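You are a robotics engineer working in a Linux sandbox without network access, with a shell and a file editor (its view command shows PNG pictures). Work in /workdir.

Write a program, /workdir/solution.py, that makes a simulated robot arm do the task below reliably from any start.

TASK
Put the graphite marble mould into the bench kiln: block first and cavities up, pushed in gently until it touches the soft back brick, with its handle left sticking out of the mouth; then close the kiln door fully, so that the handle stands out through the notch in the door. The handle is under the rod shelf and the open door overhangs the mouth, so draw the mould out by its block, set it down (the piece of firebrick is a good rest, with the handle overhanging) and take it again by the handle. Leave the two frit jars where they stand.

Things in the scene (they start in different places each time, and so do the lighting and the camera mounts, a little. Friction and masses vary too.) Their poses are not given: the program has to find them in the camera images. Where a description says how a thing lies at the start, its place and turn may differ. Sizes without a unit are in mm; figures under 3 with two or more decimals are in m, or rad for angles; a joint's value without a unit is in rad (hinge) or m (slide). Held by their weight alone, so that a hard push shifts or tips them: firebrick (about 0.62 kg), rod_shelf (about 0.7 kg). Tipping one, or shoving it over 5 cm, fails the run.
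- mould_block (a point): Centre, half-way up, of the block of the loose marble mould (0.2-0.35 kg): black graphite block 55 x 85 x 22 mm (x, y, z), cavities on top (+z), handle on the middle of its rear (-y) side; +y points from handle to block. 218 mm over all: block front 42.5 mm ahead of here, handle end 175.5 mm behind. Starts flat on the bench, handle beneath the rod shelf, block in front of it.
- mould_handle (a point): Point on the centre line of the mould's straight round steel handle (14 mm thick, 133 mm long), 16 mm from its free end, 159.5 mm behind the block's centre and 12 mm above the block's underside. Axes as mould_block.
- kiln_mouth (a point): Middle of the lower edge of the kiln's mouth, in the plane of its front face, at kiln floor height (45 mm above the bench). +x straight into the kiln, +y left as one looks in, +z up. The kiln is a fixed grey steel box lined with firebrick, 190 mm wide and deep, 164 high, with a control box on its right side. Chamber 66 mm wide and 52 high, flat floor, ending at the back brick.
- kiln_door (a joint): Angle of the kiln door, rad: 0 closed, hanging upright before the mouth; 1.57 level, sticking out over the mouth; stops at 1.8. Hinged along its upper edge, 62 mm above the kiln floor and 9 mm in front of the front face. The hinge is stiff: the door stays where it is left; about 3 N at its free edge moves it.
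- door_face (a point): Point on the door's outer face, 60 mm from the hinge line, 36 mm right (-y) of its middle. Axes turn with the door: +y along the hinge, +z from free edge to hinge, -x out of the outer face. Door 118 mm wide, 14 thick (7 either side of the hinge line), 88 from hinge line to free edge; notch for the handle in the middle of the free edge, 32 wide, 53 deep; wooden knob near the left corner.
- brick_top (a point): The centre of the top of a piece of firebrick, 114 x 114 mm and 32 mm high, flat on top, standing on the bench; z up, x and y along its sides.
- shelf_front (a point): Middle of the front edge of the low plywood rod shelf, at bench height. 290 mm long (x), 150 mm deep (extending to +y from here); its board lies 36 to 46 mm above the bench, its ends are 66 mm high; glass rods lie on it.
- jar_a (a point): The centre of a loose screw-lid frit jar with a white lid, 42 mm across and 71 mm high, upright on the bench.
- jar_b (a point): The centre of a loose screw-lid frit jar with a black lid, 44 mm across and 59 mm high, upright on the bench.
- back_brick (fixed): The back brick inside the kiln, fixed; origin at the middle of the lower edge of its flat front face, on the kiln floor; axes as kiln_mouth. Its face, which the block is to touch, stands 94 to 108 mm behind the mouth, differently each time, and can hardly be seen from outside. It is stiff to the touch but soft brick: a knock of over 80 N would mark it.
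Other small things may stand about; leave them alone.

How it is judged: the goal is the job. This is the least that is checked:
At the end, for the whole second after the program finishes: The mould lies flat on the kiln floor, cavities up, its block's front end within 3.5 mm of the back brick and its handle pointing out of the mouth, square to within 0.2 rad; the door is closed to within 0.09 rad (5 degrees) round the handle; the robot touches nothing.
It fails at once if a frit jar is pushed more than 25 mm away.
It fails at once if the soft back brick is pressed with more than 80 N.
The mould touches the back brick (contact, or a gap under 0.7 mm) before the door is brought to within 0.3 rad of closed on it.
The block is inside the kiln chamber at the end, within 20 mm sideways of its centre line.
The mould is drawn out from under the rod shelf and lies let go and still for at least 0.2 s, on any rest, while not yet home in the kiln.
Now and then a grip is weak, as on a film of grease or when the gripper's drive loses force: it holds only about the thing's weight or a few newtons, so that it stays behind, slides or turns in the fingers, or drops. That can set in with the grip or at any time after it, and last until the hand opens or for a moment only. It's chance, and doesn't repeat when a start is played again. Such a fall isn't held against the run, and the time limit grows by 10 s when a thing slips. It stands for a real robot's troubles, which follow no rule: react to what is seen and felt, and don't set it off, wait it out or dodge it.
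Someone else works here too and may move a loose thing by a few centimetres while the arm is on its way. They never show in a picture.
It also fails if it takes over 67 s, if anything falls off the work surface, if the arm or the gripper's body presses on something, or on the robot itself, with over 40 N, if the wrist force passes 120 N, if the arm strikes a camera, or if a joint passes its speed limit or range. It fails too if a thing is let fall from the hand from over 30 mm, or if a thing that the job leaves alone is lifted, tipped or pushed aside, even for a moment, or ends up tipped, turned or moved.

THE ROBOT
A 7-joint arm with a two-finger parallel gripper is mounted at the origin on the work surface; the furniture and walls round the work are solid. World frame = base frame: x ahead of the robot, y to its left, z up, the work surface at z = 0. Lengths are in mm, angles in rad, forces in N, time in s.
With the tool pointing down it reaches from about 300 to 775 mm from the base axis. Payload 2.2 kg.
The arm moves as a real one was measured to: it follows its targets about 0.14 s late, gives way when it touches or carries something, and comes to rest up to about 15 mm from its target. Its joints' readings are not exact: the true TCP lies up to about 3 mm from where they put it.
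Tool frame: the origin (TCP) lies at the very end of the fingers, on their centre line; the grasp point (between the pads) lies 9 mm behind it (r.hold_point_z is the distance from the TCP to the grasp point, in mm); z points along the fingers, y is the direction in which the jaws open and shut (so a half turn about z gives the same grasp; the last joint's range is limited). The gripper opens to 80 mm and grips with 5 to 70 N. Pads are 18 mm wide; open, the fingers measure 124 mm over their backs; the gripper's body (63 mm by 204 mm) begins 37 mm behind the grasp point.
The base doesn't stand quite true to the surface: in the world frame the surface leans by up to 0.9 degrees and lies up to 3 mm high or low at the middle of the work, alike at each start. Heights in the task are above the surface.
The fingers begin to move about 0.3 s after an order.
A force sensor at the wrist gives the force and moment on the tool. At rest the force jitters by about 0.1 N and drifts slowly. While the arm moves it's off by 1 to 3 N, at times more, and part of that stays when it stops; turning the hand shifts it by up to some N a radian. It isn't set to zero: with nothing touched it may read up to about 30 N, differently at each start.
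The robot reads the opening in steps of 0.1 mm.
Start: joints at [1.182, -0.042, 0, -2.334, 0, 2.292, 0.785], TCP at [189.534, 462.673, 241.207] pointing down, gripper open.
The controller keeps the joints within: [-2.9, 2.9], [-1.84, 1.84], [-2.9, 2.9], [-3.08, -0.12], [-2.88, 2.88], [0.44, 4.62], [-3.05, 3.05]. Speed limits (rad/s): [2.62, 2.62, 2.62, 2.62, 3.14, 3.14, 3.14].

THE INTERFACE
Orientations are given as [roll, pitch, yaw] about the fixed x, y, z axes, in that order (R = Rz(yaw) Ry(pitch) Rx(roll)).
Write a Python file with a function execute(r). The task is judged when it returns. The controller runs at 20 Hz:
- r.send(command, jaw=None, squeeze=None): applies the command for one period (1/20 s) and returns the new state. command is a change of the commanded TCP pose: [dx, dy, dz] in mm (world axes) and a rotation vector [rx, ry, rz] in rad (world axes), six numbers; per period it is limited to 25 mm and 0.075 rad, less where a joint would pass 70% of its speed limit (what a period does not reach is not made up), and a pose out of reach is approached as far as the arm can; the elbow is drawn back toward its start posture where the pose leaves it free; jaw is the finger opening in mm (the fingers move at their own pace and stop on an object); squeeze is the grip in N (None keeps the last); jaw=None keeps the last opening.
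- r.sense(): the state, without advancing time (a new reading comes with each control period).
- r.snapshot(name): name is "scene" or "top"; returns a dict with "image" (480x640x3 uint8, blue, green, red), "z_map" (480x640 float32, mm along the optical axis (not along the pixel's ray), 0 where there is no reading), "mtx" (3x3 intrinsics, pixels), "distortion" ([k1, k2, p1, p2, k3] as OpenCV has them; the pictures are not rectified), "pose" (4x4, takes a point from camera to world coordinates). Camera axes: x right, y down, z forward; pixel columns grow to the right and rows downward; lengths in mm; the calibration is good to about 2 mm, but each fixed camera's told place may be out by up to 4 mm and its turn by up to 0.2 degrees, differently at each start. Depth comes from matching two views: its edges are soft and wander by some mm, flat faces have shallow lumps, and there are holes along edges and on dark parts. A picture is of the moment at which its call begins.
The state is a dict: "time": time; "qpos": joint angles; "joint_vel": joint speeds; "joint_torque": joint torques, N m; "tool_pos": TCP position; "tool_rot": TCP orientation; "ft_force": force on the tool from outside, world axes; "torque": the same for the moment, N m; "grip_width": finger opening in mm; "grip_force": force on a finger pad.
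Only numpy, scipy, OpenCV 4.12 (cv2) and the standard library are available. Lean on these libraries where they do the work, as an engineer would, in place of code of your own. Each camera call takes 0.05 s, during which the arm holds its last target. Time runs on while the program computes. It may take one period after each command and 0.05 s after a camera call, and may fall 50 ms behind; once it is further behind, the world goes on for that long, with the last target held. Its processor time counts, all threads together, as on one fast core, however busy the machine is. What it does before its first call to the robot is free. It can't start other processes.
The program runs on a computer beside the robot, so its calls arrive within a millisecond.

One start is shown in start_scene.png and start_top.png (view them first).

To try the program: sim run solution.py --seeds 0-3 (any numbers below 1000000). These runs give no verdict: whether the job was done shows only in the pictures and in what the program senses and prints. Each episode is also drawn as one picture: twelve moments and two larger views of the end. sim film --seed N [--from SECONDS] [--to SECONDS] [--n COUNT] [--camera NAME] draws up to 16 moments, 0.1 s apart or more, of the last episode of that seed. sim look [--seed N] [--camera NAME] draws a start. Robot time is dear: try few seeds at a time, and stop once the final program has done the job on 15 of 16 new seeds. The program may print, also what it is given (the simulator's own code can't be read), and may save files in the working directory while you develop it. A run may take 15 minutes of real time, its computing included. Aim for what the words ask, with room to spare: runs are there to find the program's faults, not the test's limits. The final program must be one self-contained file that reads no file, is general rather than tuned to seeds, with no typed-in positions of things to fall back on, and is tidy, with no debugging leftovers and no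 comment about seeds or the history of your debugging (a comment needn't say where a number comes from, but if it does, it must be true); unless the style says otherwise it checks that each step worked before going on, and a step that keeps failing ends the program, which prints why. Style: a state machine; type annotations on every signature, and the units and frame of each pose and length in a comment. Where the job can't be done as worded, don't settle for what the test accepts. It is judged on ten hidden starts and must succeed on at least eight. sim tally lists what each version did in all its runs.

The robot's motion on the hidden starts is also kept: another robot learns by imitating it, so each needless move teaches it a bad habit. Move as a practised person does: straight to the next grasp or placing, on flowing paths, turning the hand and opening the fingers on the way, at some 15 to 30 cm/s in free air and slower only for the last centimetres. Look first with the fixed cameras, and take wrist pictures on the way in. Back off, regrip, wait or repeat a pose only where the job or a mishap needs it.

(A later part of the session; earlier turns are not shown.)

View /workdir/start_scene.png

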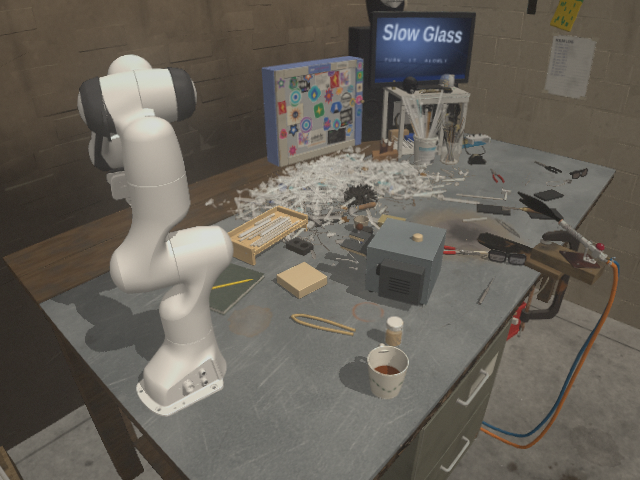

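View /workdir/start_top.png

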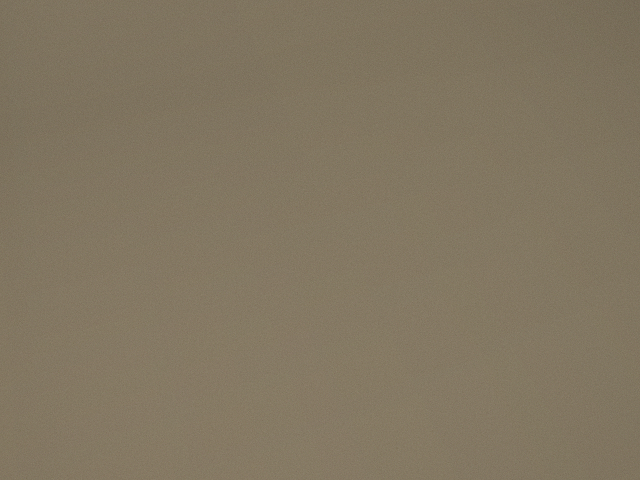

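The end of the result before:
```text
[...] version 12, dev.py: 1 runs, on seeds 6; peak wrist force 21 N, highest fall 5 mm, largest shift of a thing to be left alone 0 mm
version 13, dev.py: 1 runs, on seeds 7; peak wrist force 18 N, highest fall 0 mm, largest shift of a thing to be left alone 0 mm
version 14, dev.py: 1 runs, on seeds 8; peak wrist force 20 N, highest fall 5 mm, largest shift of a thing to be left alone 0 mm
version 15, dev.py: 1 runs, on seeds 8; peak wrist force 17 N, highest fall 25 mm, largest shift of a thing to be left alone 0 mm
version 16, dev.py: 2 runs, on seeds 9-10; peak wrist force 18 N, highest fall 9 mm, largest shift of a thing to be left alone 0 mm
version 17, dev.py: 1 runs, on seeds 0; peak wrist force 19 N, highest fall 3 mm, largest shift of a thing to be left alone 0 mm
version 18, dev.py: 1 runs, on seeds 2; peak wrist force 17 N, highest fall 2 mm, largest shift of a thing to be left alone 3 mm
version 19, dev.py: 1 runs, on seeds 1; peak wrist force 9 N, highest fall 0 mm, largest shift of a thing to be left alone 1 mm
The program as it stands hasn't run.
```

```bash
cd /workdir && cat -n solution.py | sed -n 1000,1250p; cat fault.txt wall.txt shift.txt moved.txt; cat tv.py | head -30; sim tally --help; sim run --help
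```

```text
  1000	        slope = min((nose_z - lift) / (length - under), (nose_z + 3) / length)
  1001	        nose_up = pose(NOSE_X, 0.0, nose_z, pitch=-np.arcsin(slope)) @ pose(-NOSE_X)
  1002	        self.carry(start @ pose(min(free, 3.0), 0.0, lift / 2), SLOW)
  1003	        self.carry(start @ pose(max(free - 50, min(free, 3.0)), 0.0, lift), NEAR)
  1004	        self.carry(start @ pose(free + 4) @ nose_up, NEAR * 0.8)
  1005	        self.carry(start @ pose(draw + 4, 0.0, slope * under) @ nose_up, NEAR * 0.8)
  1006	
  1007	    def set_down(self) -> State:
  1008	        """Lower the mould until the brick takes its weight, and let go."""
  1009	        arm, rest = self.arm, self.rest
  1010	        self.carry(raised(rest, 6), SLOW)
  1011	        landed = arm.resisted(DOWN, 6)
  1012	        goal = raised(rest, -8) @ self.hand_on_mould
  1013	        if not arm.feel(goal, TOUCH, lambda: self.check_hold() or landed()):
  1014	            raise Mishap("the block did not meet the brick")
  1015	        x, y, z, yaw, _ = coordinates(self.held_mould())
  1016	        self.mould = pose(x, y, BRICK_HEIGHT, yaw)
  1017	        self.open_fingers(self.grip.opening)
  1018	        arm.move(raised(arm.hand, 28), NEAR)
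  1019	        return State.GRIP if z < BRICK_HEIGHT + 6 else State.FIND_MOULD
  1020	
  1021	    def carry_to_kiln(self) -> State:
  1022	        """Lift the mould by its handle and line it up before the mouth."""
  1023	        arm = self.arm
  1024	        start = self.held_mould()
  1025	        arm.move(raised(start, FLOOR_Z + 13 - start[2, 3]) @ self.hand_on_mould, NEAR * 0.7,
  1026	                 self.check_level)
  1027	        arm.move(self.hand_for_nose(-85, 13), TRAVEL * 0.8, self.check_level)
  1028	        self.inspect_hold(*arm.look(self.hand_for_nose(-25, 13), NEAR * 0.8))
  1029	        return State.ENTER
  1030	
  1031	    def inspect_hold(self, view: View, hand: Pose) -> bool:
  1032	        """Allow for any turn or slide of the handle between the pads; True if there was."""
  1033	        held = hand @ np.linalg.inv(self.hand_on_mould)
  1034	        seen = view.mould_near(held, 14, 0.13)
  1035	        if seen is None:
  1036	            return False
  1037	        # The pads keep the block in the hand's middle plane: follow the line of sight there.
  1038	        centre = transform(relative(held, seen), BLOCK_CENTRE)
  1039	        sight = centre - transform(np.linalg.inv(held), self.camera.eye)
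  1040	        pads = transform(self.hand_on_mould, (0.0, 0.0, PAD_Z))
  1041	        now, was = centre - sight * centre[1] / sight[1] - pads, BLOCK_CENTRE - pads
  1042	        sag = np.arctan2(was[2], was[0]) - np.arctan2(now[2], now[0])
  1043	        slide = np.linalg.norm(now) - np.linalg.norm(was)
  1044	        if sag > 0.2 or slide > 9:
  1045	            raise Mishap("the handle has shifted in the fingers")
  1046	        if abs(sag) < 0.05 and abs(slide) < 5:
  1047	            return False
  1048	        slip = pose(*pads, pitch=sag) @ pose(slide) @ pose(*-pads)
  1049	        self.hand_on_mould = relative(slip, self.hand_on_mould)
  1050	        return True
  1051	
  1052	    def enter(self) -> State:
  1053	        """Pass the block through the mouth and let it down onto the kiln floor."""
  1054	        arm = self.arm
  1055	        arm.move(self.hand_for_nose(-25, 13), NEAR * 0.8, self.check_level)
  1056	        moment, force = arm.moment, arm.force
  1057	        blocked = arm.resisted(self.kiln[:3, 0], 7)
  1058	        legs = ((20, 13, SLOW * 0.8), (60, 9, NEAR * 0.6), (82, 0, SLOW))
  1059	        if not any(arm.move(self.hand_for_nose(depth, height), speed,
  1060	                            lambda: self.check_level() or blocked())
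  1061	                   for depth, height, speed in legs):
  1062	            return State.SEAT
  1063	        print(f"ENTER: the block was stopped at {self.nose_depth():.0f} mm")
  1064	        nose = transform(self.held_mould(), (NOSE_X, 0.0, 0.0))
  1065	        lever = (transform(arm.hand, (0.0, 0.0, SENSOR_Z)) - nose) / 1000
  1066	        twist = (arm.moment - moment + np.cross(lever, arm.force - force))[2]
  1067	        arm.move(self.hand_for_nose(-20, 13), SLOW, self.check_hold)
  1068	        arm.move(self.hand_for_nose(-110, 13), NEAR, self.check_level)
  1069	        arm.wait(0.3, self.check_level)
  1070	        if not self.inspect_hold(*arm.look()):
  1071	            self.misses += 1
  1072	            self.aim -= np.sign(twist) * (4 + self.misses)
  1073	        return State.ENTER
  1074	
  1075	    def seat(self) -> State:
  1076	        """Slide the block up to the back brick; take a fresh grip if the handle slips."""
  1077	        arm, inward = self.arm, self.kiln[:3, 0]
  1078	        firm = arm.resisted(inward, 8)
  1079	
  1080	        def at_door() -> bool:
  1081	            body = transform(relative(self.kiln, arm.hand), BODY)
  1082	            return bool(body[:, 0].max() > HINGE_X - DOOR_LENGTH - 3)
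  1083	
  1084	        arm.feel(self.hand_for_nose(BACK_BRICK_X[1] + 15, 0), TOUCH, lambda: firm() or at_door())
  1085	        if firm():
  1086	            if self.nose_depth() < BACK_BRICK_X[0] - 12:
  1087	                raise Failure("the block sticks short of the back brick")
  1088	            return State.LEAVE_HANDLE
  1089	        print("SEAT: no firm stop; taking the handle again")
  1090	        self.open_fingers(30.0)
  1091	        arm.move(self.hand_for_nose(self.nose_depth() - 15, 0), SLOW)
  1092	        arm.wait(0.2)
  1093	        self.close_fingers()
  1094	        return State.SEAT
  1095	
  1096	    def door_push(self, angle: float, depth: float = 0.0) -> Pose:
  1097	        """The hand pose with the fingertips depth (mm) into the door's face at angle (rad).
  1098	
  1099	        They push right of the notch, and near enough to the hinge for the gripper's body
  1100	        to stay above the handle. The hand leans back as the door swings down.
  1101	        """
  1102	        radius, across, tip = 47.0, -36.0, 9.0  # mm: from the hinge, kiln y, half a fingertip
  1103	        lean = np.interp(angle, (0.0, DOOR_STOP), (0.7, 0.1))
  1104	        out = DOOR_HALF_THICKNESS + tip * abs(np.cos(angle + lean)) - depth
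  1105	        x = HINGE_X - radius * np.sin(angle) - out * np.cos(angle)
  1106	        z = HINGE_Z - radius * np.cos(angle) + out * np.sin(angle)
  1107	        return self.kiln @ pose(x, across, z, pitch=-lean)
  1108	
  1109	    def leave_handle(self) -> State:
  1110	        """Let go, and bring the fingertips round the door's free edge to above its face."""
  1111	        arm = self.arm
  1112	        self.open_fingers(36.0)
  1113	        edge = HINGE_X - DOOR_LENGTH
  1114	        arm.move(self.kiln @ pose(edge - 24, 0.0, 80.0, pitch=-0.95), NEAR)
  1115	        arm.opening = 0.0
  1116	        arm.move(self.kiln @ pose(edge - 24, -18.0, 148.0, pitch=-0.55), TRAVEL)
  1117	        arm.move(self.door_push(DOOR_STOP, -18), TRAVEL * 0.7)
  1118	        return State.CLOSE_DOOR
  1119	
  1120	    def close_door(self) -> State:
  1121	        """Swing the door down until it stops against the kiln, and draw back."""
  1122	        arm, inward = self.arm, self.kiln[:3, 0]
  1123	        shut = arm.resisted(inward, 16)
  1124	        for angle in np.linspace(DOOR_STOP, 0.25, 6):
  1125	            arm.move(self.door_push(angle), NEAR * 0.8)
  1126	        stopped = (arm.move(self.door_push(0.0), TOUCH * 1.6, shut)
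  1127	                   or arm.feel(self.door_push(0.0, 22), TOUCH, shut))
  1128	        short = difference(self.door_push(0.0), arm.hand)[:3] @ inward
  1129	        arm.move(pose(*-35 * inward) @ raised(arm.hand, 30), NEAR)
  1130	        arm.wait(0.5)
  1131	        if not stopped or short > 12:
  1132	            raise Failure("the door does not come to a stop against the kiln")
  1133	        return State.DONE
  1134	
  1135	    def lay_down(self) -> State:
  1136	        """After a mishap, lower whatever is still in the fingers until it is borne."""
  1137	        arm = self.arm
  1138	        arm.wait(0.2)
  1139	        if arm.width > self.grip.width - 5:
  1140	            if self.nose_depth() > -80:
  1141	                arm.move(pose(*-(self.nose_depth() + 80) * self.kiln[:3, 0]) @ arm.hand, SLOW)
  1142	                arm.wait(0.3)
  1143	            self.mould = resting_pose(self.held_mould(), self.brick)
  1144	            grips = [self.grip]
  1145	            if self.grip.width == HANDLE_WIDTH:
  1146	                grips += [handle_grip(lean, 6.0) for lean in (0.8, 0.55, 0.3)]
  1147	            lows = [pose(*coordinates(self.mould)) @ grip.hand for grip in grips]
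  1148	            low = max(lows, key=lambda hand: min(self.clearance(hand, 30.0), CLEARANCE))
  1149	            arm.feel(low, SLOW, arm.resisted(DOWN, 12))
  1150	        return State.FIND_MOULD
  1151	
  1152	    def find_mould(self) -> State:
  1153	        """Let go, rise clear and look for the mould between where it lay and the hand."""
  1154	        arm = self.arm
  1155	        last = pose(*self.mould[:2, 3], 0.0, heading(self.mould))
  1156	        ends = np.array([(0.0, 0.0, 0.0), relative(last, arm.hand)[:3, 3]])
  1157	        region = Box(last, ends.min(axis=0) - 120, ends.max(axis=0) + 120)
  1158	        self.open_fingers(FULL_OPENING if self.grip.width == BLOCK_WIDTH else 36.0)
  1159	        first = 120 - arm.hand[2, 3] if self.grip.width == BLOCK_WIDTH else 30.0
  1160	        for rise in (first, 50.0):
  1161	            arm.move(raised(pose(*arm.lead), rise), NEAR)
  1162	            arm.wait(0.3)
  1163	            view, _ = arm.look()
  1164	            self.brick = view.brick_again(self.brick)
  1165	            mould = view.find_mould(region, self.brick)
  1166	            if mould is not None:
  1167	                self.mould = mould
  1168	                return State.GRIP
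  1169	        raise Failure("cannot find the mould again")
  1170	
  1171	
  1172	def execute(r: Any) -> None:
  1173	    """Do the job, or print why it had to be given up."""
  1174	    try:
  1175	        Job(r).run()
  1176	        print("The mould is home and the door is shut.")
  1177	    except Failure as failure:
  1178	        print(f"Stopped: {failure}.")
ACTIVE={}
_send=Spy.send
def send(s,c,jaw,sq):
    for k,(tag,n,t,dur,mode) in enumerate(FAULTS):
        if k not in ACTIVE and CTX['tag']==tag and CTX['n'][tag]==n and _now()-CTX['t0']>=t: ACTIVE[k]=_now();print(f'{_now():5.2f} INJECT',tag,mode,'nose',CTX['job'].nose_depth().__round__())
        if k in ACTIVE:
            if jaw>0: ACTIVE[k]=-99
            if _now()-ACTIVE[k]<dur:
                if mode=='weak': sq=5
                else: jaw=CTX['job'].grip.width+mode
    return _send(s,c,jaw,sq)
Spy.send=send
def enter(self):
    a=self.arm
    a.move(self.hand_for_nose(-25,13),120);a.move(self.hand_for_nose(30,13),50);a.wait(.5);m=a.moment[2];ys=[]
    for s in (1,-1):
        self.aim=14*s;a.move(self.hand_for_nose(30,13),8,lambda:s*(m-a.moment[2])>.4)
        ys.append(relative(self.kiln,self.held_mould()@pose(NOSE_X-15))[1,3])
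    print('WALLS',np.round(ys,1),'centre',np.mean(ys).round(1));self.aim=0
    a.move(self.hand_for_nose(60,9),60);a.move(self.hand_for_nose(82,0),60);return State.SEAT
Job.enter=enter
_init2=Job.__init__
def init2(self,r):
    _init2(self,r);self.aim=9.;self.arm.correct(self.mould[:3,1]*14)
Job.__init__=init2
_init2=Job.__init__
def init2(self,r):
    _init2(self,r);self.mould=self.mould@pose(25,-28,0,.2)
Job.__init__=init2
import time,sys,glob,cv2,numpy as np,pickle
import solution as S
from util import load
def draw(cam,img,items,c,half,k):
    o=np.array(c,int)-half
    a=cv2.resize(np.clip(img[o[1]:o[1]+2*half[1],o[0]:o[0]+2*half[0]]*1.4,0,255).astype('u1'),None,fx=k,fy=k,interpolation=cv2.INTER_CUBIC)
    for m,T in items:
        for e in (cam.project(S.transform(T,m[:,:2]))-o+.5)*k-.5:
            cv2.line(a,tuple(np.round(e[0]).astype(int)),tuple(np.round(e[0]*.4+e[1]*.6).astype(int)),(0,0,255),1)
    return a
if __name__=='__main__':
  o=[]
  for i in range(8):
    d=load(i);t=[time.process_time()];cam=S.Camera(d['scene'][:2]);v=S.View(cam,d['scene'][1]);t.append(time.process_time())
    K=v.find_kiln();t.append(time.process_time());B=v.find_brick();t.append(time.process_time());H=v.find_shelf(B);t.append(time.process_time());M=v.find_mould(S.Box(H,(0,-250,0),(160,250,22)),B);t.append(time.process_time())
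    M2=v.mould_near(M,20,.4);t.append(time.process_time())
    c=lambda T:(S.coordinates(T)[[0,1,2,3]]*[1,1,1,57.3]).round(1)
    print(i,c(K),c(B),c(M),'inshelf',c(S.relative(H,M)),round(v.match_block(M,2)[1],2),round(v.fit(S.BLOCK_EDGES,M,[1.5])[1],2),np.diff(t).round(3))
    o.append(draw(cam,v.colour,[(v.visible(m,T)[0],T) for m,T in((S.KILN_EDGES,K),(S.BRICK_EDGES,B),(S.BLOCK_EDGES,M))]+[(np.array([[[0,y,36],[0,y+20,36]] for y in range(-100,100,20)]),H)],(335,262),(150,75),3))
  cv2.imwrite('v.png',np.vstack([np.hstack(o[j:j+2]) for j in range(0,8,2)]))
usage: sim tally [-h] [program]

positional arguments:
  program

options:
  -h, --help  show this help message and exit
usage: sim run [-h] [--seeds SEEDS] [--film] program

positional arguments:
  program

options:
  -h, --help     show this help message and exit
  --seeds SEEDS
  --film
```

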